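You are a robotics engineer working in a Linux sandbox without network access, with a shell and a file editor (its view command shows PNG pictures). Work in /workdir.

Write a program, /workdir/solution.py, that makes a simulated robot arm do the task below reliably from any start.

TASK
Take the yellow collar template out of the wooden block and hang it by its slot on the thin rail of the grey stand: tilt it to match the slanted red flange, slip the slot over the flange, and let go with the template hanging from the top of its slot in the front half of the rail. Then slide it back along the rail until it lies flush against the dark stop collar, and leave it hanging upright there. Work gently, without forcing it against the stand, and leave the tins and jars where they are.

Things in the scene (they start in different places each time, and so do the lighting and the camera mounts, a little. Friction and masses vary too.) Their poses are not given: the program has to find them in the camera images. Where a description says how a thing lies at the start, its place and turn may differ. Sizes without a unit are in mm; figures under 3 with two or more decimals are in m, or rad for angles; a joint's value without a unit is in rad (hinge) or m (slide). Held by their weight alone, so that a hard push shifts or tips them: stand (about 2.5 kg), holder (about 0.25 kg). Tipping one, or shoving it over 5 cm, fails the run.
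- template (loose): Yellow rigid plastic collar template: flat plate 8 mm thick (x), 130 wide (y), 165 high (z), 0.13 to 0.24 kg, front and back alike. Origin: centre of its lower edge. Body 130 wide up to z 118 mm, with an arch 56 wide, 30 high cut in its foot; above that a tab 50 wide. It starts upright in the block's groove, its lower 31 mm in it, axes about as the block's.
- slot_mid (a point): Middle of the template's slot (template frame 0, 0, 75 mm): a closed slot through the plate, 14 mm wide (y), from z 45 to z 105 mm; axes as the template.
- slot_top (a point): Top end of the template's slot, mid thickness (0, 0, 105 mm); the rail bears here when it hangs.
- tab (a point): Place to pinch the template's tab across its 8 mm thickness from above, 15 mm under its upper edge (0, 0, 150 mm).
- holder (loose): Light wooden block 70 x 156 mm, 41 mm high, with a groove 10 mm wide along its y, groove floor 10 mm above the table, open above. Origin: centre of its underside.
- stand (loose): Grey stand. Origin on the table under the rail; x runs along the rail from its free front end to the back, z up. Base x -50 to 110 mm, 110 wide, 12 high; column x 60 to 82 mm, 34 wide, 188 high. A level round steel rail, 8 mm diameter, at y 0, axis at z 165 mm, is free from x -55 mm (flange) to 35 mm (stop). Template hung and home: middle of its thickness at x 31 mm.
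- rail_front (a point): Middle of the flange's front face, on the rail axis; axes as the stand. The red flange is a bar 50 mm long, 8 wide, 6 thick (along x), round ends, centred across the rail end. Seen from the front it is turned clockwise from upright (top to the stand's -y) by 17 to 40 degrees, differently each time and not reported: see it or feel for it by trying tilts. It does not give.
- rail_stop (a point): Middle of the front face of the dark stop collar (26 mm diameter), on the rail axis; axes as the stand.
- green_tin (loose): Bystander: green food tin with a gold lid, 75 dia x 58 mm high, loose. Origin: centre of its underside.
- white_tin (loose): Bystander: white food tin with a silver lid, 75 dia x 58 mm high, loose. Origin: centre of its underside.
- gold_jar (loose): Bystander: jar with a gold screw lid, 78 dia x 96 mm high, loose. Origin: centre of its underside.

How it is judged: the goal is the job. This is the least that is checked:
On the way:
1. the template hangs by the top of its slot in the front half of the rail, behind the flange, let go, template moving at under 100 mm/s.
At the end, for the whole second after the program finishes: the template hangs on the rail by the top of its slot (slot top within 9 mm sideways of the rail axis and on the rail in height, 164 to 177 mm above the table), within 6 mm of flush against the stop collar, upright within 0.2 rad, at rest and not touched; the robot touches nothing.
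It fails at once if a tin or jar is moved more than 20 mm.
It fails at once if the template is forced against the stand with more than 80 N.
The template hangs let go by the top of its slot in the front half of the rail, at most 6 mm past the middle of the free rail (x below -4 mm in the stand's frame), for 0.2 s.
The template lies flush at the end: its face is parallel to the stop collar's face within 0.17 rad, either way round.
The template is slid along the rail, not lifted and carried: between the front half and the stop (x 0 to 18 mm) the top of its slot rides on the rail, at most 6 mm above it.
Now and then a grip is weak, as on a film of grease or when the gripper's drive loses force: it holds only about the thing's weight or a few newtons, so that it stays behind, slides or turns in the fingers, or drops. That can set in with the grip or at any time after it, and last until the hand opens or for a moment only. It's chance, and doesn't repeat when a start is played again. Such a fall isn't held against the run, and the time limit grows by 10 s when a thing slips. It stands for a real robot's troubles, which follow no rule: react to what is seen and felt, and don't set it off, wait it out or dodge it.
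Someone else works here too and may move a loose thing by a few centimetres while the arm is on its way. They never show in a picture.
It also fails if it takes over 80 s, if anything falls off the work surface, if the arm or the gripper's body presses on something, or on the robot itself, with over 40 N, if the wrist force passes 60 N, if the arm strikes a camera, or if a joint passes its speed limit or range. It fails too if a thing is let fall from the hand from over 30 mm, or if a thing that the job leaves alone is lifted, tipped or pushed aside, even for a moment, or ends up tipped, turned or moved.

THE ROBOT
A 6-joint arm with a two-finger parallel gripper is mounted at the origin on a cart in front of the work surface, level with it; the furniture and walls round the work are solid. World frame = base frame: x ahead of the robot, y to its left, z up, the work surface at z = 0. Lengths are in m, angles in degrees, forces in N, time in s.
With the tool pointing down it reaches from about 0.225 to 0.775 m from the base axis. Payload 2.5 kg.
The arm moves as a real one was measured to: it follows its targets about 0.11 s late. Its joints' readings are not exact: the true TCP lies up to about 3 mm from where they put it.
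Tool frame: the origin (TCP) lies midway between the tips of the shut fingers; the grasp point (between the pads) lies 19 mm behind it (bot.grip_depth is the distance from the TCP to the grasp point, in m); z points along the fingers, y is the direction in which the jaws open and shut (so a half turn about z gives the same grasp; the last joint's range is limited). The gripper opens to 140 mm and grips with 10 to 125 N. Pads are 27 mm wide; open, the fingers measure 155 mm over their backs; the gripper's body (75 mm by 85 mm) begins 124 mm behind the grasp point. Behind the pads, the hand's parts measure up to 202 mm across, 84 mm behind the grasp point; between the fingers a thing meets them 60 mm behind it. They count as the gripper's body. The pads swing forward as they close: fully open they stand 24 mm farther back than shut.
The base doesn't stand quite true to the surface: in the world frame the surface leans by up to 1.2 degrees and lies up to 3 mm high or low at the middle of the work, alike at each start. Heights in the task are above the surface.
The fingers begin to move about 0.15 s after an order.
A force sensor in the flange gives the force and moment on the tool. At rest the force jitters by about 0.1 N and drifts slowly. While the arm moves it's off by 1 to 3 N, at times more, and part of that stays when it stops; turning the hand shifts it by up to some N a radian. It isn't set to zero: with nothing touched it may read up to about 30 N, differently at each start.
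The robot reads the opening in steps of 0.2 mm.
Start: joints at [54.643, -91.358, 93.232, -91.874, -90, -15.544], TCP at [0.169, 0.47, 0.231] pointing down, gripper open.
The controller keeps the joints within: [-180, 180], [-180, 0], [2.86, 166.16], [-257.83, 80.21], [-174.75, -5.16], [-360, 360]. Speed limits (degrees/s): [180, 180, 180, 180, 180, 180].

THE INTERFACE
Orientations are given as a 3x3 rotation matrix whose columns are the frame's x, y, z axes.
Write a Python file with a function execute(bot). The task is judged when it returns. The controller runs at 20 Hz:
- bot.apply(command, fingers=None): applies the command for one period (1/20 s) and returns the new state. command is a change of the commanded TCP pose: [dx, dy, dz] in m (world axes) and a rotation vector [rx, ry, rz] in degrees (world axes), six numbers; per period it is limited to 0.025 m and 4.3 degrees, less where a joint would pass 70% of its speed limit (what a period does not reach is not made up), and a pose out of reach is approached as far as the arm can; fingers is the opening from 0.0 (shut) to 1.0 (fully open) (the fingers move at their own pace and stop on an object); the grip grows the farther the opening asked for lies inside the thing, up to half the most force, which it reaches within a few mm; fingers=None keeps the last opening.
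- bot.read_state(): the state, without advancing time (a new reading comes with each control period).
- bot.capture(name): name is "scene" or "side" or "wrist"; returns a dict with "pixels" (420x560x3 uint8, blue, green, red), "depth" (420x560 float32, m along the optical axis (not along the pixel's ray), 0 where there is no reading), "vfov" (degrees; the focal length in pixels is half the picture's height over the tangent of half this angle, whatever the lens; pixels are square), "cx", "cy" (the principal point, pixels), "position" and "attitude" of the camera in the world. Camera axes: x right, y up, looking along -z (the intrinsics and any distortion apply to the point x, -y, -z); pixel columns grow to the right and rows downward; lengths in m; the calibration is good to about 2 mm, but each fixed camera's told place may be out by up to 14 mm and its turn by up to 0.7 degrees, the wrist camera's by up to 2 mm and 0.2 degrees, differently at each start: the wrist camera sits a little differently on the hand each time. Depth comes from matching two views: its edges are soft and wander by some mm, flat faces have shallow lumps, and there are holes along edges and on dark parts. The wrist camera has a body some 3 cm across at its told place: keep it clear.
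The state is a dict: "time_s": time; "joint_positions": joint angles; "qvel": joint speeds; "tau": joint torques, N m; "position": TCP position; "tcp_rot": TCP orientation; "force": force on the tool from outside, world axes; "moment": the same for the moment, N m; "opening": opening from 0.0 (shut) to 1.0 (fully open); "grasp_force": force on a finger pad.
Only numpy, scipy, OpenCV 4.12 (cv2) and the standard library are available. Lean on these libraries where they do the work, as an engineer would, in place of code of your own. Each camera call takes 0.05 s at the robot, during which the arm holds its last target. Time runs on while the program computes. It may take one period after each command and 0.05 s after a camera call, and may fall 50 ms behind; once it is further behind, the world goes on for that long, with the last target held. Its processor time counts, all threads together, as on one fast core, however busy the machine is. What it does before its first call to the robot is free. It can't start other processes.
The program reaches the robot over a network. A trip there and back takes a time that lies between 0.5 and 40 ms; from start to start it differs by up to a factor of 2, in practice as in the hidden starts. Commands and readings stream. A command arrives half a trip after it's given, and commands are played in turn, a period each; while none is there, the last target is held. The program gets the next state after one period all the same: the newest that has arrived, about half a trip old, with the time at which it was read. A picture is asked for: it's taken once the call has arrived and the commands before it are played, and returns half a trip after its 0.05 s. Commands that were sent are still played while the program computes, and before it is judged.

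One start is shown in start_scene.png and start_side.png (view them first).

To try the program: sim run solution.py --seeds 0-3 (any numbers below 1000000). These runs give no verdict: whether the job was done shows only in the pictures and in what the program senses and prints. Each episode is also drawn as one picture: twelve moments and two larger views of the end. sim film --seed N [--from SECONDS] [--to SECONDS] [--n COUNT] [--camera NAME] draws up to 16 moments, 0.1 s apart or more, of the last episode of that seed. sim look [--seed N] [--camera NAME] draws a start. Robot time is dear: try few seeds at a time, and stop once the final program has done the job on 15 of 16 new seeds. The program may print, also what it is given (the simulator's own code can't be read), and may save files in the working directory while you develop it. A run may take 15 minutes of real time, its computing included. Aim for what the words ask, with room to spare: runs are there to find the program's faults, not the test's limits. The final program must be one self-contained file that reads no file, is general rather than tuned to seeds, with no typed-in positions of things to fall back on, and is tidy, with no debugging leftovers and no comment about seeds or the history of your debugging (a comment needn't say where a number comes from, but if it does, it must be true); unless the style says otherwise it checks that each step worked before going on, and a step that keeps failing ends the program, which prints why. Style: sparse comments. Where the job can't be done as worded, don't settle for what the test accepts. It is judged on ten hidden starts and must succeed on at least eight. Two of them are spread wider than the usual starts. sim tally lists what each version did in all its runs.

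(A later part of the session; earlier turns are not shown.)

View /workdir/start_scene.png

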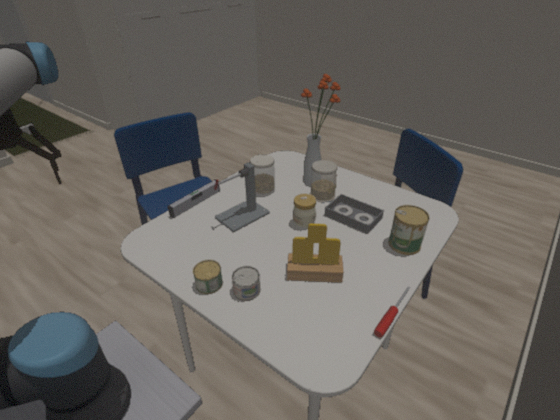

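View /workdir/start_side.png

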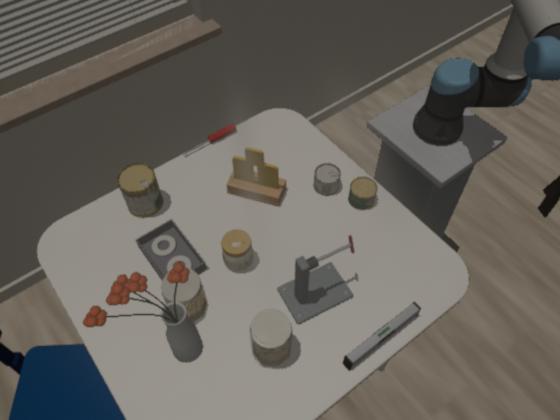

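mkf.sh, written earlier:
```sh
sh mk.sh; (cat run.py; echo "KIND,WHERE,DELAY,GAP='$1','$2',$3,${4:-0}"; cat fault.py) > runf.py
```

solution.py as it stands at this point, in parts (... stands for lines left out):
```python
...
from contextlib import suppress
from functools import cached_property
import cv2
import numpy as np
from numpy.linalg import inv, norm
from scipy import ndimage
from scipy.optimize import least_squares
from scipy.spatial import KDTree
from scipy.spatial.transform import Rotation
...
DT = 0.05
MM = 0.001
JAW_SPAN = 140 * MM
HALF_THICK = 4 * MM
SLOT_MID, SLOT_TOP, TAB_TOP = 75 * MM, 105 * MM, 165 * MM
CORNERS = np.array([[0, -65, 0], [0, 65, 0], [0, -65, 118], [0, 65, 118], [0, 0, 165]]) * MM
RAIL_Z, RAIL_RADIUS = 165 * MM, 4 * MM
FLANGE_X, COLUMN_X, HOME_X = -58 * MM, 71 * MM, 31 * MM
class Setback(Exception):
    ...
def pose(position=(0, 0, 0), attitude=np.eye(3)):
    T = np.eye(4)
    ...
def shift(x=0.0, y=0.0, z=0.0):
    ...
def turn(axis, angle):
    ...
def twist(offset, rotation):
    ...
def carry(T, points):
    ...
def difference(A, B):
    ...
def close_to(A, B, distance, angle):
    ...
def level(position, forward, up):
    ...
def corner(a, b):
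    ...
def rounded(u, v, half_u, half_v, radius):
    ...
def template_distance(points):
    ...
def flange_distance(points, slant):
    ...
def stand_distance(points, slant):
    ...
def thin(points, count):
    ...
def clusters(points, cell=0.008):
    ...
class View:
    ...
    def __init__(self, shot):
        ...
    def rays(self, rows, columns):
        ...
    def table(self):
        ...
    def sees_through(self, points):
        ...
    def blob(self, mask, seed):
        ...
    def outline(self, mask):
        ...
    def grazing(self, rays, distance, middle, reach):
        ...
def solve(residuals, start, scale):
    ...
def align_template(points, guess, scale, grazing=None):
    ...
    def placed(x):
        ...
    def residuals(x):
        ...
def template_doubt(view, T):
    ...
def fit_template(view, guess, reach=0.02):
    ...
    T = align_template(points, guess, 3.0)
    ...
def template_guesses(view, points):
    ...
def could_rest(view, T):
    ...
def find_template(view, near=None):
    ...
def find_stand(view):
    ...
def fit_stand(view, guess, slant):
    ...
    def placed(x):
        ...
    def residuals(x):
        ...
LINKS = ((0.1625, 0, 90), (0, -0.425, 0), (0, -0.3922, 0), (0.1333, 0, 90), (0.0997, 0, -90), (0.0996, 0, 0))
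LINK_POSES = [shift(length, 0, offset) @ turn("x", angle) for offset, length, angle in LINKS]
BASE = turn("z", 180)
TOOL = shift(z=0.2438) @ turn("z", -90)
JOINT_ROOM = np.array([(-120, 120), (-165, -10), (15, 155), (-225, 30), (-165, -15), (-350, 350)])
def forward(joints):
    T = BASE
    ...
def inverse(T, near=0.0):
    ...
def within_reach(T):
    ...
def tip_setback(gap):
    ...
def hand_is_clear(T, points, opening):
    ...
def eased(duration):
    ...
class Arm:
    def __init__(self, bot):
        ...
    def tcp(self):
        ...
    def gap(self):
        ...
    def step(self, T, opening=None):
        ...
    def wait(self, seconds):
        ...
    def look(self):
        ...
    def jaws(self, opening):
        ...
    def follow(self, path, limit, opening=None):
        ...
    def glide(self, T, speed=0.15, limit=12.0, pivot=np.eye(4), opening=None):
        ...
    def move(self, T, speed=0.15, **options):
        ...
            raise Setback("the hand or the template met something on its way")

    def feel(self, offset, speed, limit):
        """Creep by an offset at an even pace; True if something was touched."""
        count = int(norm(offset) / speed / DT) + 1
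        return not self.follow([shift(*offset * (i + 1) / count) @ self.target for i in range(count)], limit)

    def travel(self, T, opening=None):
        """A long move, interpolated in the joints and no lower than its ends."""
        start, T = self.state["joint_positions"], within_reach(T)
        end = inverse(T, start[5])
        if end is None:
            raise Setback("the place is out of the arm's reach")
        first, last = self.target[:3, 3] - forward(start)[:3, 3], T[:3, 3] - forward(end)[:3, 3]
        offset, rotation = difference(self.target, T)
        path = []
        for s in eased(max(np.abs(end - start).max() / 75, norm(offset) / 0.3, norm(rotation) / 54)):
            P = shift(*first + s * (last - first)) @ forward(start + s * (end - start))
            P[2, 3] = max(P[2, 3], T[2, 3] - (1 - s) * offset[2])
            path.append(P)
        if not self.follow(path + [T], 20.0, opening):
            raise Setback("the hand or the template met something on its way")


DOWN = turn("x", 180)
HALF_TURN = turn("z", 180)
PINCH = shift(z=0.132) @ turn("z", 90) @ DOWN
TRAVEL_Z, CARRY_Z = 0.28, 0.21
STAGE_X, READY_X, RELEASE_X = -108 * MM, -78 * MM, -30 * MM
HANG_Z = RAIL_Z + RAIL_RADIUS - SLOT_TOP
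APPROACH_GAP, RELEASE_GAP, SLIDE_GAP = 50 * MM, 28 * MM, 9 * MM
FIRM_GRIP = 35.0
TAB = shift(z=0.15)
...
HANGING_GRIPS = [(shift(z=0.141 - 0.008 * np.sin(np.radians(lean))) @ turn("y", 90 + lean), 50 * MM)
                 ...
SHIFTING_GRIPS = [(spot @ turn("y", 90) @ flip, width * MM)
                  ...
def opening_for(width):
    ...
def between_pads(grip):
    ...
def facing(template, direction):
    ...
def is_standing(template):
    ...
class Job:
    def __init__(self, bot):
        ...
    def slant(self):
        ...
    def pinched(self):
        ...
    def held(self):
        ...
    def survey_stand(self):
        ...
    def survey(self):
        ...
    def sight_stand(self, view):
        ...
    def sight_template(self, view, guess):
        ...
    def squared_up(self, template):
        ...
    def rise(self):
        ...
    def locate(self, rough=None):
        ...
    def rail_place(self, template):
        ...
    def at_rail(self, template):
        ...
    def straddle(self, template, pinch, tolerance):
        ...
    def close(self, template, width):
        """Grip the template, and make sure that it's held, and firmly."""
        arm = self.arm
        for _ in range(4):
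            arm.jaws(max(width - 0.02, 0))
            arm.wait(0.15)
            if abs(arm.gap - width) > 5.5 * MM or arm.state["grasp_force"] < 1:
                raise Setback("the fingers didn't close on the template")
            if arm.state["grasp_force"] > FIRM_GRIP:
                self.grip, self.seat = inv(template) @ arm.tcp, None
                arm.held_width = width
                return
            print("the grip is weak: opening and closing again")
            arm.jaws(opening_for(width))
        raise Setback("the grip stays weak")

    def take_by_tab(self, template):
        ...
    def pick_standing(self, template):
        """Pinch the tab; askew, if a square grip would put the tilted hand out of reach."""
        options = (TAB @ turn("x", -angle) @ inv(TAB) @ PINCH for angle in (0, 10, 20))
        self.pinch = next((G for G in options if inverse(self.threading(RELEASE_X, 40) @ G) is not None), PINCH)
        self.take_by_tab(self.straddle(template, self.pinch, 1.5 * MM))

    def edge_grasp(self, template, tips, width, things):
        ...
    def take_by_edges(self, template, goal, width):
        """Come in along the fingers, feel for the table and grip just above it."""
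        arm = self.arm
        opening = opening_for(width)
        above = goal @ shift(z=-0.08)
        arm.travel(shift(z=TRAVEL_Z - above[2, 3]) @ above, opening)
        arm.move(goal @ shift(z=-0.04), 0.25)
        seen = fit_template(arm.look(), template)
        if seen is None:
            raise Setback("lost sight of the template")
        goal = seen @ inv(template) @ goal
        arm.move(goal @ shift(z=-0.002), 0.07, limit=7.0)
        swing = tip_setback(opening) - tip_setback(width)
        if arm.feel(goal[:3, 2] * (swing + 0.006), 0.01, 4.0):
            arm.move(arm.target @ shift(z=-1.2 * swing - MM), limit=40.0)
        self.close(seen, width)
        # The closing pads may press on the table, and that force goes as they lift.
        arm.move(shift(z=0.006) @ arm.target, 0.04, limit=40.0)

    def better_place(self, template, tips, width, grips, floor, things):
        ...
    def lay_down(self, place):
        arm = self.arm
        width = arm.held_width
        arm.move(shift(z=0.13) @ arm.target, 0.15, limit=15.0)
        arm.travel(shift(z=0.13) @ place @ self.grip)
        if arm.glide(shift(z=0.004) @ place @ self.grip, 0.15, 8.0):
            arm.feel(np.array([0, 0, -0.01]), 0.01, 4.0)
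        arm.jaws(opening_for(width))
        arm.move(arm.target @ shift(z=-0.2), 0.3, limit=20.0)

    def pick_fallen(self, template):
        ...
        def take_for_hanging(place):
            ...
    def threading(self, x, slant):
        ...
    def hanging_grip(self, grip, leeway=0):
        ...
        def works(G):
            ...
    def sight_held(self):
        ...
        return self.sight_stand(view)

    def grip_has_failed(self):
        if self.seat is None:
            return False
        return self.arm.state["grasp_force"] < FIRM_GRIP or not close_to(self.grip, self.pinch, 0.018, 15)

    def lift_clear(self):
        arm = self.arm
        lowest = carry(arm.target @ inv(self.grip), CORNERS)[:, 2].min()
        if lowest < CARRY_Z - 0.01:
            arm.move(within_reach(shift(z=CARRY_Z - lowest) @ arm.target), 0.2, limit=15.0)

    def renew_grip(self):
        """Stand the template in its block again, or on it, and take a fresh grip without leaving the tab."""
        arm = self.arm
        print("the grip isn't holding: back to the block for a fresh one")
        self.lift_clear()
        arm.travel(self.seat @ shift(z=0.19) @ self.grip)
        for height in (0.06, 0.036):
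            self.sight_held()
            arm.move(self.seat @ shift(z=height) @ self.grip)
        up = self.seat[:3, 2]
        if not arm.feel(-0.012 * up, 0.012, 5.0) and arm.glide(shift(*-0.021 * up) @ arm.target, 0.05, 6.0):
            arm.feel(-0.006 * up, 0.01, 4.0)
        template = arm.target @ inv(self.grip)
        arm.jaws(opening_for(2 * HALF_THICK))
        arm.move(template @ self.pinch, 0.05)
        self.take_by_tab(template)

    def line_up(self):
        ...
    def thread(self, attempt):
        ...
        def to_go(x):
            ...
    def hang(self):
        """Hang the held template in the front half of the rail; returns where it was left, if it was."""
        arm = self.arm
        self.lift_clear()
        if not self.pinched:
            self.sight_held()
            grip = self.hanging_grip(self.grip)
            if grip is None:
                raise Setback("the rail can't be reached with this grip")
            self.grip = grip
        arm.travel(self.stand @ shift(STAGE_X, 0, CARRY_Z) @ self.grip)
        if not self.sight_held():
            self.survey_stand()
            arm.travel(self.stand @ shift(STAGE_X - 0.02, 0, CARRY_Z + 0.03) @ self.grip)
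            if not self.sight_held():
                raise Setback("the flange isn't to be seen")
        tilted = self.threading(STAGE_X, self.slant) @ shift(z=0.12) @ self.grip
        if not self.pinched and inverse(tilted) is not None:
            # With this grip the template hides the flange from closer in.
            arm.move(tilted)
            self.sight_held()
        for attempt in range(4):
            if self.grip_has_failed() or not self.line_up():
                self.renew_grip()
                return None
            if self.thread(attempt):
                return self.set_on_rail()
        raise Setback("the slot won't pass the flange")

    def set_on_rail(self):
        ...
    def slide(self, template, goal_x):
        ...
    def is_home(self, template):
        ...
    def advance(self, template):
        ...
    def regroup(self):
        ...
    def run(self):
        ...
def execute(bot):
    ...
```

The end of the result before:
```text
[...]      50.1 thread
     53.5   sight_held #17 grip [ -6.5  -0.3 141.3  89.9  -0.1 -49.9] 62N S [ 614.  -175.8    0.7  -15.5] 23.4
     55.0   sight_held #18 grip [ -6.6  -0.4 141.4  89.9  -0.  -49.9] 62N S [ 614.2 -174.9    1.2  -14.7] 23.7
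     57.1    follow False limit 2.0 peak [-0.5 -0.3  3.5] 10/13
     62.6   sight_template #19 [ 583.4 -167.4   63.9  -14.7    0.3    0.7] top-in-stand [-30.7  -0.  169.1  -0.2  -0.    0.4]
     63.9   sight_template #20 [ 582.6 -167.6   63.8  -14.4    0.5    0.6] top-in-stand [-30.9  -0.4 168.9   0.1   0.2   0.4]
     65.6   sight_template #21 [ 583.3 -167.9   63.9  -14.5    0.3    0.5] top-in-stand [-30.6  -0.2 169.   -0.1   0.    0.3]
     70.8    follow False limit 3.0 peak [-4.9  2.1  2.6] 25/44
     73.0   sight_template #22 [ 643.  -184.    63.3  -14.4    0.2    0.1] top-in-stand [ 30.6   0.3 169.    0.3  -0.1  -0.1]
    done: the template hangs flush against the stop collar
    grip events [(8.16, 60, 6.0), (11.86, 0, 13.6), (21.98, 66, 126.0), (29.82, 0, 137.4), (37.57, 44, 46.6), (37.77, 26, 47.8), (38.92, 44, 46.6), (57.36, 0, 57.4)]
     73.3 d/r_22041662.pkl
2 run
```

```bash
cd /workdir; sim film --seed 10 --from 27.5 --to 33 --n 12 --camera side
```

```text
picture: /workdir/pics/part_1_10.png
```

View /workdir/pics/part_1_10.png

```bash
cd /workdir; python3 - <<'E'
from solution import *
import pickle
np.set_printoptions(suppress=True,precision=1,linewidth=170)
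L=pickle.load(open('d/r_22039635.pkl','rb')); G=L['shots'][12][4]
for s,c,g in L['states'][::2]:
    if 29.3<s['time_s']<31.3:
        T=pose(s['position'],s['tcp_rot']); C=carry(T@inv(G),CORNERS)
        print(round(s['time_s'],2),s['position']*1e3,C[C[:,2].argmin()]*1e3,s['force'],s['joint_positions'],round(s['grasp_force']))
E
```

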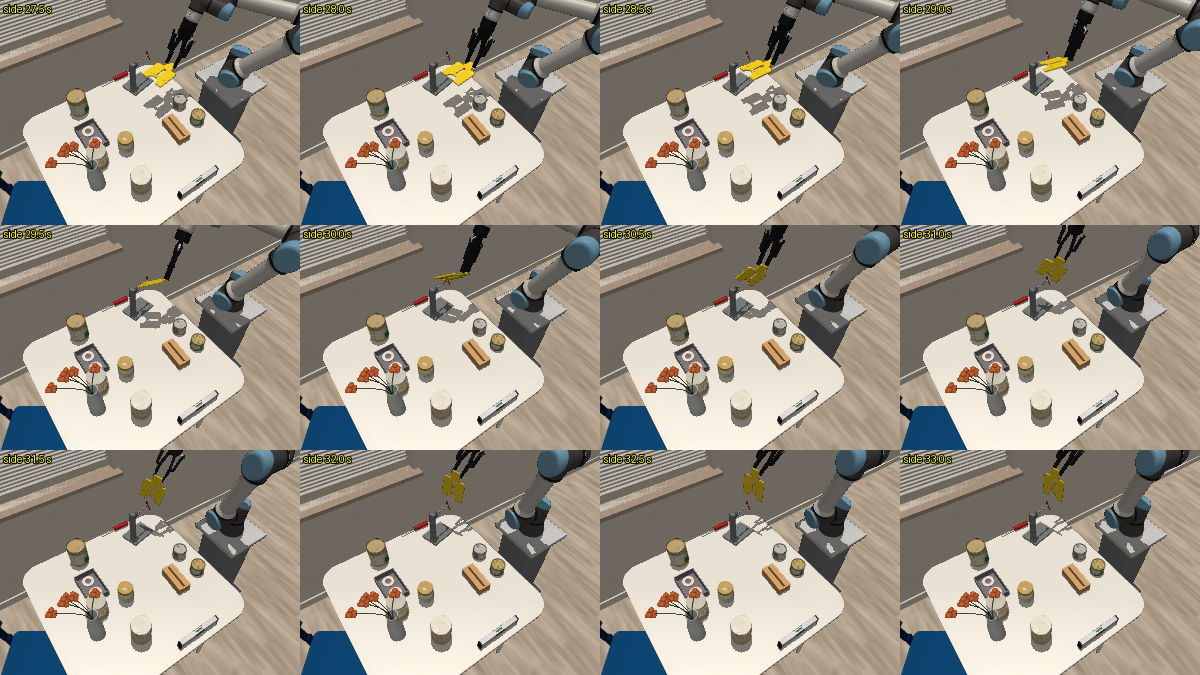

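```text
29.32 [ 396.1 -163.   253.2] [ 490.7 -268.5  192.7] [ 7.3 18.4  8.8] [ -72.7 -119.5  118.6  -87.3  -55.3  -36.3] 62
29.42 [ 395.8 -167.1  256.9] [ 483.1 -275.1  190.2] [ 8.4 18.7 10.1] [ -73.6 -119.   117.9  -86.   -54.7  -33. ] 62
29.52 [ 395.5 -171.4  260.6] [ 475.2 -281.2  187.5] [ 9.  19.   9.7] [ -74.6 -118.4  117.2  -84.8  -54.1  -29.5] 62
29.62 [ 395.2 -175.9  264.4] [ 466.9 -286.5  184.6] [ 9.  17.9  9.5] [ -75.6 -117.8  116.4  -83.6  -53.4  -26.1] 62
29.72 [ 394.8 -180.6  268.2] [ 458.4 -291.1  181.7] [ 8.6 17.2  9.3] [ -76.5 -117.2  115.7  -82.3  -52.8  -22.5] 62
29.82 [ 394.3 -185.5  272.1] [ 449.8 -294.9  178.8] [ 8.9 18.  10.6] [ -77.5 -116.6  115.   -81.1  -52.1  -18.9] 62
29.92 [ 393.8 -190.5  276. ] [ 441.1 -297.8  176. ] [ 8.1 17.9  9.6] [ -78.6 -116.   114.3  -79.8  -51.5  -15.3] 62
30.02 [ 393.2 -195.8  280. ] [ 432.5 -299.9  173.3] [ 8.5 17.1 11.1] [ -79.6 -115.4  113.6  -78.6  -50.8  -11.7] 62
30.12 [ 392.6 -201.2  283.9] [ 424.1 -301.1  170.9] [ 9.7 16.7 10.8] [ -80.6 -114.8  112.9  -77.4  -50.1   -8. ] 62
30.22 [ 392.8 -206.7  288.9] [ 417.3 -301.6  169.9] [17.  21.1 19.7] [ -81.6 -114.2  112.2  -76.2  -49.3   -4.4] 62
30.32 [ 391.1 -212.3  292. ] [ 408.1 -301.   167.1] [ 9.  16.6 10.3] [ -82.6 -113.6  111.5  -74.9  -48.8   -0.8] 63
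30.42 [ 390.1 -218.2  295.7] [ 400.5 -300.   165.5] [ 8.4 16.5  9.2] [ -83.6 -113.   110.9  -73.8  -48.2    2.8] 61
30.52 [ 389.  -224.   299.6] [ 393.5 -298.2  164.6] [10.2 16.9  9.8] [ -84.6 -112.4  110.3  -72.6  -47.5    6.4] 63
30.62 [ 387.9 -230.   303.4] [ 387.  -295.9  164.1] [ 9.4 16.2  9.2] [ -85.6 -111.8  109.6  -71.5  -46.9    9.9] 62
30.72 [ 386.7 -236.   307.2] [ 381.1 -293.2  164.2] [ 9.4 15.8 10.6] [ -86.6 -111.2  109.   -70.4  -46.2   13.4] 63
30.82 [ 385.4 -242.   310.8] [ 375.7 -290.1  164.8] [ 9.8 15.5 11.2] [ -87.5 -110.6  108.5  -69.3  -45.6   16.8] 62
30.92 [ 384.  -248.   314.4] [ 371.  -286.8  165.9] [ 8.9 15.7  9.6] [ -88.4 -110.1  107.9  -68.2  -45.    20.1] 63
31.02 [ 382.6 -253.9  317.9] [ 366.9 -283.3  167.5] [ 9.8 14.  10.4] [ -89.3 -109.6  107.4  -67.2  -44.4   23.3] 62
31.12 [ 381.1 -259.8  321.3] [ 363.3 -279.8  169.6] [ 9.5 15.6 10.1] [ -90.2 -109.   106.9  -66.2  -43.8   26.4] 62
31.22 [ 379.5 -265.5  324.6] [ 360.3 -276.3  172.1] [ 9.7 14.9  9.3] [ -91.  -108.5  106.4  -65.3  -43.3   29.4] 62
```

```bash
cd /workdir; python3 - <<'E'
s=open('b_job.py').read()
def rep(a,b,n=1):
    global s
    assert s.count(a)==n,(a,s.count(a))
    s=s.replace(a,b)
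rep('''    def travel(self, T, opening=None):
        """A long move, interpolated in the joints and no lower than its ends."""
''','''    def travel(self, T, opening=None, load=((0, 0, 0),)):
        """A long move, interpolated in the joints; the load's points (tool frame) don't dip on the way."""
''')
rep('''        path = []
        for s in eased(max(np.abs''','''        lows = [carry(P, load)[:, 2].min() for P in (self.target, T)]
        path = []
        for s in eased(max(np.abs''')
rep("            P[2, 3] = max(P[2, 3], T[2, 3] - (1 - s) * offset[2])\n","            P[2, 3] += max(0, np.interp(s, (0, 1), lows) - carry(P, load)[:, 2].min())\n")
rep('''    def lift_clear(self):
''','''    def carry_to(self, place):
        self.arm.travel(place @ self.grip, load=carry(inv(self.grip), CORNERS))

    def lift_clear(self):
''')
rep("arm.travel(self.seat @ shift(z=0.19) @ self.grip)","self.carry_to(self.seat @ shift(z=0.19))")
rep("arm.travel(self.stand @ shift(STAGE_X, 0, CARRY_Z) @ self.grip)","self.carry_to(self.stand @ shift(STAGE_X, 0, CARRY_Z))")
rep("arm.travel(self.stand @ shift(STAGE_X - 0.02, 0, CARRY_Z + 0.03) @ self.grip)","self.carry_to(self.stand @ shift(STAGE_X - 0.02, 0, CARRY_Z + 0.03))")
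rep('''        arm.move(shift(z=0.13) @ arm.target, 0.15, limit=15.0)
        arm.travel(shift(z=0.13) @ place @ self.grip)
        if arm.glide(shift(z=0.004) @ place @ self.grip, 0.15, 8.0):
            arm.feel(np.array([0, 0, -0.01]), 0.01, 4.0)
''','''        self.lift_clear()
        self.carry_to(shift(z=CARRY_Z) @ place)
        if arm.glide(shift(z=0.004) @ place @ self.grip, 0.2, 8.0):
            arm.feel(np.array([0, 0, -0.01]), 0.006, 3.0)
''')
rep("arm.move(goal @ shift(z=-0.002), 0.07, limit=7.0)","arm.move(goal @ shift(z=-0.003), 0.07, limit=7.0)")
rep("(swing + 0.006), 0.01, 4.0)","(swing + 0.007), 0.006, 3.0)")
rep("> 5.5 * MM or","> 7 * MM or")
open('b_job.py','w').write(s)
E
F='pick_st|set_on|slide$|drawn'
sh mkf.sh drop hang 2.2; sim run runf.py --seeds 10 | grep -vE "$F"
sed 's/for angle in (0, 10, 20))/for angle in (20,))/' run.py > runf.py; cat >> runf.py <<'E'
_sv=Job.survey
def _blind(s):
    first=s.tall is None; r=_sv(s)
    return None if first else r
Job.survey=_blind
E
sim run runf.py --seeds 5 | grep -vE "$F"
```

```bash
cd /workdir; sed -n 1,490p solution.py; tail -55 solution.py; awk 'length>120{print FILENAME": "FNR}' solution.py; wc -l solution.py
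```

```text
seed 10: ran (60.68 s, 0.67 s of it while the program computed)
  peaks (forces smoothed over 0.04 s; joint_speed as a share of its limit): {'wrist_N': 12.34, 'joint_speed': 0.36}
  printed:
      1.0   survey T [522.  123.6   9.3  -3.5   0.3  -3.1] S [ 467.6 -283.4    0.    12.     0.     0. ]
      4.2   sight_template #2 [520.7 109.   12.1  -2.4   0.6   0.3]
      5.7   sight_template #3 [521.5 108.7  12.1  -2.4   0.4   0.4]
      7.5   sight_template #4 [521.8 108.7  12.1  -2.3   0.4   0.4]
    FAULT at 11.6833
      9.5 hang
    12.3 s: the template slipped out of the fingers
     13.4   survey T [ 520.9 -103.1    4.9  -37.1  -89.3   55.9] S [ 467.6 -283.4    0.    12.     0.     0. ]
     14.8   sight_template #8 [ 521.7 -102.4    4.   -27.6  -89.4   45.3]
     14.8 pick_fallen
     15.0 take_by_edges
     21.3    follow False limit 3.0 peak [-9.9  0.3  9.9] 13/31
     23.0 hang
     25.0   sight_held #11 grip [ -7.6   1.6 142.4  90.1   0.9 -46.3] 62N S [ 470.2 -286.9   -0.7   14.1] 34.1
     30.6   sight_held #12 grip [ -6.9   1.6 142.2  90.    0.9 -49.6] 62N S [ 471.4 -291.3   -0.6   13.9] 33.8
     32.6   sight_held #13 grip [ -6.9   1.6 142.2  90.1   0.8 -49.7] 62N S [ 471.4 -290.3   -1.9   14. ] 33.6
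     34.5   sight_held #14 grip [ -6.9   1.7 142.3  90.1   0.9 -49.7] 62N S None 0.0
     35.4   sight_held #15 grip [ -7.    1.6 142.2  90.1   0.8 -49.7] 62N S None 0.0
     35.4 thread
     38.7   sight_held #16 grip [ -6.9   1.6 142.3  90.1   0.8 -49.7] 62N S [ 472.  -290.9   -1.1   13.6] 34.0
     40.7   sight_held #17 grip [ -7.    1.5 142.3  90.2   0.8 -49.7] 62N S [ 471.7 -291.5    0.5   14.2] 34.9
     42.7    follow False limit 2.0 peak [-0.7  1.1  5.6] 10/12
     48.1   sight_template #18 [ 437.8 -297.3   63.3   14.5    0.4    0.7] top-in-stand [-30.8   0.2 169.1   0.4  -0.1   0.3]
     49.3   sight_template #19 [ 437.8 -298.    63.4   14.5    0.7    0.7] top-in-stand [-30.4  -0.4 169.1   0.4   0.3   0.3]
     51.0   sight_template #20 [ 438.4 -297.8   63.5   14.7    0.6    0.8] top-in-stand [-30.   -0.6 169.3   0.7   0.1   0.4]
     56.9    follow False limit 3.0 peak [-3.9  0.1  2.3] 38/44
     59.0   sight_template #21 [ 497.8 -283.6   63.1   14.1    0.7    0.4] top-in-stand [ 30.6   0.3 169.    0.    0.3  -0. ]
    done: the template hangs flush against the stop collar
    grip events [(8.23, 61, 6.0), (11.88, 0, 10.0), (22.06, 62, 45.5), (42.9, 6, 49.5)]
     59.2 d/r_22102720.pkl
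1 run
seed 5: ran (39.33 s, 0.61 s of it while the program computed)
  peaks (forces smoothed over 0.04 s; joint_speed as a share of its limit): {'wrist_N': 5.52, 'joint_speed': 0.33}
  printed:
      0.9   survey T [ 582.7 -246.9    4.3  153.5   -0.7    0.5] S [637.2 213.7   0.  -16.    0.    0. ]
      4.0   survey T [ 581.9 -249.1    5.1  154.    -0.3    2.2] S [637.2 213.7   0.  -16.    0.    0. ]
      7.1   sight_template #5 [ 581.1 -248.3    9.1  -26.8    0.5   -0.1]
      8.6   sight_template #6 [ 582.3 -249.8    9.2  -26.7   -0.6   -0.1]
     10.3   sight_template #7 [ 582.5 -249.5    9.2  -26.7   -0.6    0. ]
     12.3 hang
     16.8   sight_held #8 grip [  0.   -6.1 133.2   0.    0.  -20. ] 61N S [637.2 212.3   1.9 -17.9] 39.7
     19.2   sight_held #9 grip [  0.   -6.  133.2   0.    0.  -19.9] 61N S [638.5 213.1   2.9 -17.6] 40.4
     20.1   sight_held #10 grip [  0.   -5.9 133.3   0.    0.  -20.1] 61N S [638.4 212.4   2.8 -17.8] 39.3
     20.1 thread
     23.5   sight_held #11 grip [  0.   -6.  133.3   0.    0.  -19.9] 61N S [638.4 212.2   2.7 -17.6] 39.3
     25.7    follow True limit 6.0 peak [ 2.2  5.1 -2.4] 39/38
     25.9   sight_held #12 grip [  0.   -6.  133.4   0.    0.  -20. ] 61N S [637.3 211.9   2.1 -17.9] 39.6
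     27.9    follow False limit 2.0 peak [-1.1  0.4  5.1] 9/12
     29.0   sight_template #13 [609.1 220.3  66.3 -18.1   0.5   0. ] top-in-stand [-29.9   0.2 168.9  -0.2  -0.   -0.3]
     30.4   sight_template #14 [609.2 220.3  66.5 -18.    0.5  -0.3] top-in-stand [-29.8   0.7 169.2  -0.1   0.   -0.6]
     35.5    follow False limit 3.0 peak [-4.8  1.   2. ] 27/44
     37.6   sight_template #15 [663.3 201.6  66.1 -17.8   2.2  -0.8] top-in-stand [ 30.3   1.  169.1   0.2   1.8  -1.1]
    done: the template hangs flush against the stop collar
    grip events [(11.07, 61, 6.1), (28.1, 0, 10.1)]
     37.9 d/r_22119800.pkl
1 run
```

```text
"""Hang the collar template on the stand's rail and slide it home against the stop collar."""
from contextlib import suppress
from functools import cached_property

import cv2
import numpy as np
from numpy.linalg import inv, norm
from scipy import ndimage
from scipy.optimize import least_squares
from scipy.spatial import KDTree
from scipy.spatial.transform import Rotation

cv2.setNumThreads(1)

DT = 0.05
MM = 0.001
JAW_SPAN = 140 * MM

HALF_THICK = 4 * MM
SLOT_MID, SLOT_TOP, TAB_TOP = 75 * MM, 105 * MM, 165 * MM
CORNERS = np.array([[0, -65, 0], [0, 65, 0], [0, -65, 118], [0, 65, 118], [0, 0, 165]]) * MM
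RAIL_Z, RAIL_RADIUS = 165 * MM, 4 * MM
FLANGE_X, COLUMN_X, HOME_X = -58 * MM, 71 * MM, 31 * MM


class Setback(Exception):
    """A step didn't work; the job is taken up again from what can be seen."""


# Poses are 4x4 matrices; angles are in degrees.

def pose(position=(0, 0, 0), attitude=np.eye(3)):
    T = np.eye(4)
    T[:3, :3], T[:3, 3] = attitude, position
    return T


def shift(x=0.0, y=0.0, z=0.0):
    return pose((x, y, z))


def turn(axis, angle):
    return pose(attitude=Rotation.from_euler(axis, angle, degrees=True).as_matrix())


def twist(offset, rotation):
    return pose(offset, Rotation.from_rotvec(rotation, degrees=True).as_matrix())


def carry(T, points):
    return np.asarray(points) @ T[:3, :3].T + T[:3, 3]


def difference(A, B):
    """The offset and rotation vector, in world axes, that take pose A to pose B."""
    return B[:3, 3] - A[:3, 3], Rotation.from_matrix(B[:3, :3] @ A[:3, :3].T).as_rotvec(degrees=True)


def close_to(A, B, distance, angle):
    offset, rotation = difference(A, B)
    return norm(offset) < distance and norm(rotation) < angle


def level(position, forward, up):
    """The frame at position with z along up and x as near forward as can be."""
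    y = np.cross(up, forward)
    y /= norm(y)
    return pose(position, np.c_[np.cross(y, up), y, up])


# Signed distances to the parts, in their own frames.

def corner(a, b):
    return np.hypot(np.maximum(a, 0), np.maximum(b, 0)) + np.minimum(np.maximum(a, b), 0)


def rounded(u, v, half_u, half_v, radius):
    return corner(np.abs(u) - half_u + radius, np.abs(v) - half_v + radius) - radius


def template_distance(points):
    x, y, z = np.moveaxis(points / MM, -1, 0)
    outline = np.minimum(rounded(y, z, 65, 118, 12.5), rounded(y, z, 25, 165, 8))
    cutouts = np.minimum(rounded(y, z - 75, 7, 30, 1), rounded(y, z, 28, 30, 22))
    return corner(np.maximum(outline, -np.minimum(cutouts, z)), np.abs(x) - 4) * MM


def flange_distance(points, slant):
    x, y, z = np.moveaxis(points / MM, -1, 0)
    c, s = np.cos(np.radians(slant)), np.sin(np.radians(slant))
    outline = rounded(c * y + s * (z - 165), c * (z - 165) - s * y, 4, 25, 4)
    return corner(outline, np.abs(x + 58) - 3) * MM


def stand_distance(points, slant):
    x, y, z = np.moveaxis(points / MM, -1, 0)
    radius = np.hypot(y, z - 165)
    rail = corner(radius - 4, np.abs(x + 10) - 45)
    collar = corner(radius - 13, np.abs(x - 47.5) - 12.5)
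    column = corner(rounded(x - 71, y, 8, 14, 1), np.abs(z - 94) - 91) - 3
    return np.minimum(np.minimum.reduce([rail, collar, column]) * MM, flange_distance(points, slant))


def thin(points, count):
    return points[::len(points) // count + 1]


def clusters(points, cell=0.008):
    """Groups of points that touch when seen from above, largest first."""
    if not len(points):
        return []
    cells = ((points[:, :2] - points[:, :2].min(0)) / cell).astype(int)
    grid = np.zeros(cells.max(0) + 1, bool)
    grid[tuple(cells.T)] = True
    labels, count = ndimage.label(ndimage.binary_dilation(grid), np.ones((3, 3)))
    labels = labels[tuple(cells.T)]
    return sorted((points[labels == i + 1] for i in range(count)), key=len, reverse=True)


class View:
    """One picture: its points in the world and its colour masks."""

    def __init__(self, shot):
        self.depth = depth = shot["depth"]
        self.colour = shot["pixels"].astype(np.float32)
        self.focal = depth.shape[0] / 2 / np.tan(np.radians(shot["vfov"]) / 2)
        self.centre = shot["cx"], shot["cy"]
        self.camera = pose(shot["position"], np.asarray(shot["attitude"]) * [1, -1, -1])
        self.eye = self.camera[:3, 3]
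        self.points = self.eye + self.rays(*np.indices(depth.shape)) * depth[..., None]
        x, y, z = np.moveaxis(self.points, -1, 0)
        self.valid = (depth > 0) & (z > -0.04) & (x > 0.15) & (x * x + y * y < 1.4)
        kernel = np.ones((3, 3), np.uint8)
        self.smooth = self.valid & (cv2.dilate(depth, kernel) - cv2.erode(depth, kernel) < 0.04 * depth)
        hue, saturation, value = cv2.split(cv2.cvtColor(cv2.GaussianBlur(self.colour, (3, 3), 0.6), cv2.COLOR_BGR2HSV))
        vivid = (saturation > 0.3) & (saturation * value > 18)
        # Glare makes the template's dark sides pale; brightly lit wood and gold turn yellow, but paler still.
        palest = np.interp(value, (70, 170), (0.35, 0.62)) - np.interp(hue, (49, 56), (0, 0.14))
        self.yellow = vivid & (hue > 40) & (hue < 66) & (saturation > palest)
        self.red = vivid & ((hue < 12) | (hue > 340))

    def rays(self, rows, columns):
        u, v = (columns - self.centre[0]) / self.focal, (rows - self.centre[1]) / self.focal
        return np.stack([u, v, np.ones_like(u)], -1) @ self.camera[:3, :3].T

    @cached_property
    def table(self):
        """The frame of the work surface, near the world frame."""
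        points = self.points[self.valid & (self.points[..., 2] < 0.04)]
        if len(points) < 2000:
            return np.eye(4)
        points = thin(points, 5000)
        A = np.c_[points[:, :2], np.ones(len(points))]
        plane = np.array([0, 0, np.median(points[:, 2])])
        for band in (0.02, 0.01, 0.005, 0.003, 0.003):
            near = np.abs(A @ plane - points[:, 2]) < band
            plane = np.linalg.lstsq(A[near], points[near, 2], rcond=None)[0]
        up = np.array([-plane[0], -plane[1], 1])
        return level((0, 0, plane[2]), (1, 0, 0), up / norm(up))

    def sees_through(self, points):
        """Which of the points are outside the picture, or in plain sight with nothing yellow there."""
        local = carry(inv(self.camera), points)
        pixels = (self.centre + self.focal * local[:, :2] / local[:, 2:]).T[::-1]
        depth = ndimage.map_coordinates(self.depth, pixels, order=0, cval=np.inf)
        yellow = ndimage.map_coordinates(cv2.dilate(self.yellow.astype(np.uint8), np.ones((3, 3))), pixels, order=0)
        return (depth > local[:, 2] - 0.01) & (yellow == 0)

    def blob(self, mask, seed):
        """The patches of a colour mask that hold at least a few seed pixels."""
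        count, labels = cv2.connectedComponents(mask.astype(np.uint8))
        return mask & (np.bincount(labels[seed & mask], minlength=count) >= 5)[labels]

    def outline(self, mask):
        """Unit rays that graze a patch's edge, to a fraction of a pixel, where nothing hides it."""
        rim = np.argwhere(mask & ~ndimage.binary_erosion(mask, border_value=1))
        soft = cv2.GaussianBlur(mask.astype(np.float32), (0, 0), 1.2)
        outward = -np.stack([g[tuple(rim.T)] for g in np.gradient(soft)], -1)
        outward /= norm(outward, axis=1, keepdims=True) + 1e-9
        line = np.moveaxis(rim[:, None] + outward[:, None] * np.arange(-2, 4)[:, None], -1, 0)
        colours = np.stack([ndimage.map_coordinates(self.colour[..., i], line, order=1, mode="nearest")
                            for i in range(3)], -1)
        depths = ndimage.map_coordinates(self.depth, line, order=0, mode="nearest")
        contrast = colours[:, 0] - colours[:, -1]
        share = np.einsum("ijk,ik->ij", colours - colours[:, -1:], contrast) / ((contrast ** 2).sum(1) + 1)[:, None]
        edge = rim + outward * (np.clip(share, 0, 1).sum(1) - 2.5)[:, None]
        hidden = (colours[:, -1].max(1) < 40) | ((depths[:, -1] > 0) & (depths[:, -1] < depths[:, 0]))
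        rays = self.rays(*edge[~hidden & (norm(contrast, axis=1) > 25)].T)
        return rays / norm(rays, axis=1, keepdims=True)

    def grazing(self, rays, distance, middle, reach):
        """For each ray, a short run of points about where it passes nearest to a shape."""
        ranges = norm(middle - self.eye) + np.arange(-reach, reach, 3 * MM)
        nearest = ranges[distance(self.eye + rays[:, None] * ranges[:, None]).argmin(1)]
        return self.eye + rays[:, None] * (nearest[:, None] + np.arange(-5, 5.1, 0.5) * MM)[..., None]


def solve(residuals, start, scale):
    """Robust least squares on residuals in m, for unknowns in mm and degrees."""
    return least_squares(lambda x: residuals(x) / MM, start, loss="cauchy", f_scale=scale,
                         x_scale=5.0, xtol=1e-3, ftol=1e-3, max_nfev=15).x


def align_template(points, guess, scale, grazing=None):
    """Fit to depth points and grazing rays. Without rays, an edge-on plate is centred on its points."""
    def placed(x):
        return guess @ shift(z=SLOT_TOP) @ twist(x[:3] * MM, x[3:]) @ shift(z=-SLOT_TOP)

    def residuals(x):
        back = inv(placed(x))
        local = carry(back, points)
        sides = 0.4 * local[:, 0] if grazing is None else 2 * template_distance(carry(back, grazing)).min(1)
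        return np.r_[template_distance(local), sides, 0.03 * x * MM]

    return placed(solve(residuals, np.zeros(6), scale))


def template_doubt(view, T):
    """The share of the template's face that the picture denies."""
    face = np.mgrid[0:1, -60:61:8, 4:165:8].reshape(3, -1).T * MM
    return view.sees_through(carry(T, face[template_distance(face) < -3 * MM])).mean()


def fit_template(view, guess, reach=0.02):
    """The template's pose from a wrist view and a guess good to reach; None if it isn't there."""
    seed = view.yellow & view.smooth
    seed[seed] = template_distance(carry(inv(guess), view.points[seed])) < reach
    if seed.sum() < 80:
        return None
    points = thin(view.points[seed], 400)
    rays = thin(view.outline(view.blob(view.yellow, seed)), 250)
    T = align_template(points, guess, 3.0)
    for scale in (3.0, 1.0):
        grazing = view.grazing(rays, lambda p: template_distance(carry(inv(T), p)), carry(T, (0, 0, 0.08)), 0.11)
        T = align_template(points, T, scale, grazing)
    agree = np.mean(np.abs(template_distance(carry(inv(T), points))) < 2 * MM)
    return T if agree > 0.8 and template_doubt(view, T) < 0.1 else None


def template_guesses(view, points):
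    """Poses in which the template might account for the points: upright, or turned any way in their plane."""
    middle, up = points.mean(0), view.table[:3, 2]
    axes = np.linalg.svd(points - middle, full_matrices=False)[2]
    guesses = []
    if abs(axes[2] @ up) < 0.5:
        tab = points[points[:, 2] > points[:, 2].max() - 0.025]
        guesses.append(level(np.r_[tab[:, :2].mean(0), points[:, 2].max()], axes[2], up) @ shift(z=-TAB_TOP))
    facing = axes[2] @ (view.eye - middle) / norm(view.eye - middle)
    spots = np.mgrid[0:1, -40:41:8, 40:131:8].reshape(3, -1).T * MM + (HALF_THICK * facing, 0, 0)
    trials = []
    for angle in range(0, 360, 12):
        T = level(middle, axes[2], axes[0]) @ turn("x", angle)
        misses = np.abs(template_distance(carry(inv(T), thin(points, 80)) + spots[:, None]))
        costs = np.minimum(misses, 0.01).mean(1)
        T = T @ pose(-spots[costs.argmin()])
        trials.append((costs.min() + 0.01 * template_doubt(view, T), T))
    return guesses + [T for _, T in sorted(trials, key=lambda trial: trial[0])[:3]]


def could_rest(view, T):
    """Rules out poses in the table, and flat ones in mid-air, which are gold lids."""
    lowest = carry(inv(view.table) @ T, CORNERS)[:, 2].min()
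    return -0.02 < lowest < (0.045 if abs(T[2, 0]) > 0.7 else 0.1)


def find_template(view, near=None):
    """The rough pose of the template, however it lies, and a score."""
    yellow = view.points[view.yellow & view.smooth]
    if near is not None:
        yellow = yellow[template_distance(carry(inv(near), yellow)) < 0.08]
    best, support = None, 0
    for group in clusters(yellow, 0.005)[:5]:
        if len(group) < max(40, support):
            break
        points = thin(group, 200)
        for guess in template_guesses(view, points):
            if template_doubt(view, guess) > 0.45 or not could_rest(view, shift(z=0.01) @ guess):
                continue
            T = align_template(points, guess, 2.0)
            misses = template_distance(carry(inv(T), points)) / (3 * MM)
            score = len(group) * np.mean(1 / (1 + misses ** 2)) * (1 - template_doubt(view, T) / 0.35)
            if score > support and could_rest(view, T):
                best, support = T, score
    return best, support


def find_stand(view):
    """The rough pose of the stand, from its column and base plate, and a score."""
    table = view.table
    points = carry(inv(table), view.points[view.valid & ~view.yellow])
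    best, support = None, 0
    for group in clusters(points[(points[:, 2] > 0.16) & (points[:, 2] < 0.3)]):
        if len(group) < 15 or np.percentile(group[:, 2], 95) > 0.205:
            continue
        top = np.median(group[group[:, 2] >= np.percentile(group[:, 2], 70), :2], 0)
        low = points[(norm(points[:, :2] - top, axis=1) < 0.16) & (points[:, 2] < 0.022)]
        votes = np.where(low[:, 2] > 0.006, 1, -1)
        for yaw in range(-180, 180, 4):
            T = shift(*top) @ turn("z", yaw) @ shift(-COLUMN_X)
            x, y, _ = carry(inv(T), low).T
            score = votes[(np.abs(x - 0.03) < 0.08) & (np.abs(y) < 0.055)].sum()
            if score > support:
                best, support = T, score
    return best, support


def fit_stand(view, guess, slant):
    """The stand's pose and its flange's slant from a wrist view; None if they aren't in sight."""
    up = view.table[:3, 2]
    heights = (view.points - view.table[:3, 3]) @ up
    near = view.valid & (np.abs(heights - RAIL_Z) < 0.03)
    near[near] = norm(view.points[near, :2] - guess[:2, 3], axis=1) < 0.2
    red_on_table = ndimage.binary_opening(view.red & view.valid & (heights < 0.05), iterations=2)
    flange = view.blob(view.red & ~ndimage.binary_dilation(red_on_table, iterations=3), near)
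    if not 25 < flange.sum() < 1500:
        return None
    front = np.median(view.points[flange & near], 0)
    body = view.smooth & ~view.yellow & (heights > 0.09) & (view.colour.max(2) > 25)
    towards = view.points[body & near] - front
    spans = norm(towards, axis=1)
    towards = towards[(spans > 0.03) & (spans < 0.15) & (towards @ guess[:3, 0] > 0.7 * spans)]
    if len(towards) < 60:
        return None
    foot = front - up * ((front - view.table[:3, 3]) @ up)
    start = level(foot, np.median(towards, 0), up) @ shift(-FLANGE_X)
    points = view.points[body]
    points = thin(points[stand_distance(carry(inv(start), points), slant) < 0.015], 600)
    rays = view.outline(flange)
    if len(rays) < 15:
        return None

    def placed(x):
        return start @ twist(x[:3] * MM, (0, 0, x[3]))

    def residuals(x):
        back = inv(placed(x))
        return np.r_[stand_distance(carry(back, points), slant + x[4]),
                     2 * flange_distance(carry(back, grazing), slant + x[4]).min(1), 0.05 * x[4] * MM]

    x, grazing = np.zeros(5), np.empty((0, 1, 3))
    for scale in (3.0, 2.0, 1.0):
        x = solve(residuals, x, scale)
        grazing = view.grazing(rays, lambda p: flange_distance(carry(inv(placed(x)), p), slant + x[4]), front, 0.04)
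    agree = np.abs(residuals(x)) < 2.5 * MM
    if agree[:len(points)].mean() < 0.7 or agree[len(points):].mean() < 0.75 or abs(x[2]) > 5:
        return None
    return placed(x), slant + x[4]


# Link offset, length and twist of each joint, and where the TCP sits on the last one.
LINKS = ((0.1625, 0, 90), (0, -0.425, 0), (0, -0.3922, 0), (0.1333, 0, 90), (0.0997, 0, -90), (0.0996, 0, 0))
LINK_POSES = [shift(length, 0, offset) @ turn("x", angle) for offset, length, angle in LINKS]
BASE = turn("z", 180)
TOOL = shift(z=0.2438) @ turn("z", -90)
JOINT_ROOM = np.array([(-120, 120), (-165, -10), (15, 155), (-225, 30), (-165, -15), (-350, 350)])


def forward(joints):
    T = BASE
    for angle, link in zip(joints, LINK_POSES):
        T = T @ turn("z", angle) @ link
    return T @ TOOL


def inverse(T, near=0.0):
    """Joint angles for a TCP pose, elbow up and with the last near a given angle; None if it's awkward."""
    upper, fore, side = LINKS[1][1], LINKS[2][1], LINKS[3][0]
    flange = T @ inv(TOOL)
    wrist = carry(flange, (0, 0, -LINKS[5][0]))
    if norm(wrist[:2]) < side + 0.07:
        return None
    q1 = np.degrees(np.arctan2(wrist[1], wrist[0]) - np.arcsin(side / norm(wrist[:2])))
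    rest = inv(BASE @ turn("z", q1) @ LINK_POSES[0]) @ flange
    q5 = -np.degrees(np.arccos(np.clip(rest[2, 2], -1, 1)))
    q6 = np.degrees(np.arctan2(rest[2, 1], -rest[2, 0]))
    pitch = np.degrees(np.arctan2(rest[1, 2], rest[0, 2]))
    x, y = (rest @ inv(turn("z", q5) @ LINK_POSES[4] @ turn("z", q6) @ LINK_POSES[5]))[:2, 3]
    bend = np.arccos(np.clip((x * x + y * y - upper ** 2 - fore ** 2) / (2 * upper * fore), -1, 1))
    q2 = np.degrees(np.arctan2(y, x) - np.arctan2(fore * np.sin(bend), upper + fore * np.cos(bend)))
    q3 = np.degrees(bend)
    q6 = min((q for q in q6 + np.array([-360, 0, 360]) if abs(q) < 290), key=lambda q: abs(q - near))
    joints = np.array([q1, q2 % -360, q3, (pitch - q2 - q3 - 90) % -360 + 90, q5, q6])
    return joints if np.all((joints > JOINT_ROOM[:, 0]) & (joints < JOINT_ROOM[:, 1])) else None


def within_reach(T):
    """A pose above the work, drawn towards the middle of the arm's reach as far as is needed."""
    inward = T[:3, 3] * (1, 1, 0) / norm(T[:2, 3]) * np.sign(0.5 - norm(T[:2, 3]))
    options = (shift(*inward * distance) @ T for distance in np.arange(0, 0.13, 0.015))
    return next((P for P in options if inverse(P) is not None), T)


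def tip_setback(gap):
    """How far behind the TCP the fingertips stand at an opening."""
    return np.interp(gap / MM, (0, 50, 66, 100, 118, 130, 140), (0, 1.9, 4, 11, 16, 20, 24)) * MM


def hand_is_clear(T, points, opening):
    """Whether the hand, its camera and the wrist keep clear of the points."""
    local = carry(inv(T), points)
    x, y, z = local.T
    tip, half = tip_setback(opening), opening / 2
    back = (tip, tip + 0.04, 0.1, 0.14, 0.2, 0.24, 0.42)
    across = np.interp(-z, back, (half + 0.014, half + 0.028, max(0.085, half + 0.037), 0.085, 0.05, 0.06, 0.12))
    wide = np.interp(-z, back, (0.018, 0.022, 0.028, 0.045, 0.05, 0.06, 0.12))
    inside = (-z > tip - 0.003) & (-z < back[-1]) & (np.abs(y) < across) & (np.abs(x) < wide)
    return (inside | (norm(local - (0.067, 0.009, -0.223), axis=1) < 0.045)).sum() < 5


def eased(duration):
    count = int(1.5 * duration / DT) + 4
    s = np.arange(1, count + 1) / count
    return s * s * (3 - 2 * s)


class Arm:
    def __init__(self, bot):
        self.bot = bot
        self.state = bot.read_state()
        self.target = self.tcp
        self.held_width = 0.0

    @property
    def tcp(self):
        return pose(self.state["position"], self.state["tcp_rot"])

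    @property
    def gap(self):
        return self.state["opening"] * JAW_SPAN

    def step(self, T, opening=None):
        self.state = self.bot.apply(np.concatenate(difference(self.target, T)),
                                    None if opening is None else opening / JAW_SPAN)
        self.target = T
        if self.gap < self.held_width - 6 * MM and self.state["grasp_force"] < 1:
            self.held_width = 0.0
            raise Setback("the template slipped out of the fingers")

    def wait(self, seconds):
        for _ in range(round(seconds / DT)):
            self.step(self.target)

    def look(self):
        self.wait(0.15)
        if not close_to(self.target, self.tcp, 4 * MM, 1.5):
            self.wait(0.3)
            self.target = self.tcp
        return View(self.bot.capture("wrist"))

    def jaws(self, opening):
        """Move the fingers and wait until they stop."""
        self.held_width = 0.0
        for gap in np.arange(self.gap, opening, -5 * MM):
            self.step(self.target, gap)
        gaps = []
        while len(gaps) < 6 or (np.ptp(gaps[-3:]) > 0.3 * MM and len(gaps) < 60):
            self.step(self.target, opening)
            gaps.append(self.gap)

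    def follow(self, path, limit, opening=None):
        """Run through a list of poses. Stops and returns False if the force changes by more than limit."""
        start, rest = self.target, self.state["force"]
        for T in path + 3 * path[-1:]:
            self.step(T, opening)
            allowance = 0.2 * norm(difference(start, T)[1])
            if norm(self.state["force"] - rest) > limit + allowance:
                offset, rotation = difference(self.target, self.tcp)
                for _ in range(2):
                    self.step(shift(*offset / 2) @ self.target @ twist((0, 0, 0), rotation @ self.target[:3, :3] / 2))
                return False
        return True

    def glide(self, T, speed=0.15, limit=12.0, pivot=np.eye(4), opening=None):
        """Move in a straight line, turning about a point given in the tool frame."""
        start = self.target @ pivot
        offset, rotation = difference(start, T @ pivot)
        path = [shift(*s * offset) @ start @ twist((0, 0, 0), s * rotation @ start[:3, :3]) @ inv(pivot)
                for s in eased(max(norm(offset) / speed, norm(rotation) / 35))]
        return self.follow(path, limit, opening)

    def move(self, T, speed=0.15, **options):
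        if not self.glide(T, speed, **options):
            raise Setback("the hand or the template met something on its way")

    def feel(self, offset, speed, limit):
        """Creep by an offset at an even pace; True if something was touched."""
        count = int(norm(offset) / speed / DT) + 1
        return not self.follow([shift(*offset * (i + 1) / count) @ self.target for i in range(count)], limit)

    def travel(self, T, opening=None, load=((0, 0, 0),)):
            before, template = template, fit_template(self.arm.look(), template)
            if template is None:
                return False
            if abs(difference(np.eye(4), inv(before) @ template)[1][0]) < 0.6:
                return True
        return False

    def advance(self, template):
        """Take the next step from where the template is; returns where it's seen afterwards, if it is."""
        place = self.rail_place(template)
        if place is not None:
            self.hung_in_front |= place < -0.01
            self.slides += 1
            return self.slide(template, HOME_X if self.hung_in_front else RELEASE_X)
        if is_standing(template):
            self.pick_standing(template)
        else:
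            self.pick_fallen(template)
        return None

    def regroup(self):
        """After a setback, open the hand unless that would drop the template."""
        arm = self.arm
        if not arm.held_width or self.at_rail(self.held):
            arm.jaws(min(max(arm.gap + 0.012, RELEASE_GAP), JAW_SPAN))
            arm.wait(0.4)

    def run(self):
        template, reason, setbacks = None, "the grip keeps failing", 0
        for _ in range(16):
            try:
                if self.arm.held_width:
                    template = self.hang()
                elif template is None:
                    template = self.locate()
                elif self.hung_in_front and self.is_home(template):
                    print("done: the template hangs flush against the stop collar")
                    return
                elif self.slides == 3:
                    reason = "the template won't hang flush at the stop"
                    break
                else:
                    template = self.advance(template)
            except Setback as setback:
                print(f"{self.arm.state['time_s']:.1f} s: {setback}")
                template, reason, setbacks = None, setback, setbacks + 1
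                if setbacks == 5:
                    break
                with suppress(Setback):
                    self.regroup()
        print(f"gave up: {reason}")


def execute(bot):
    Job(bot).run()
solution.py: 950
1033 solution.py
```

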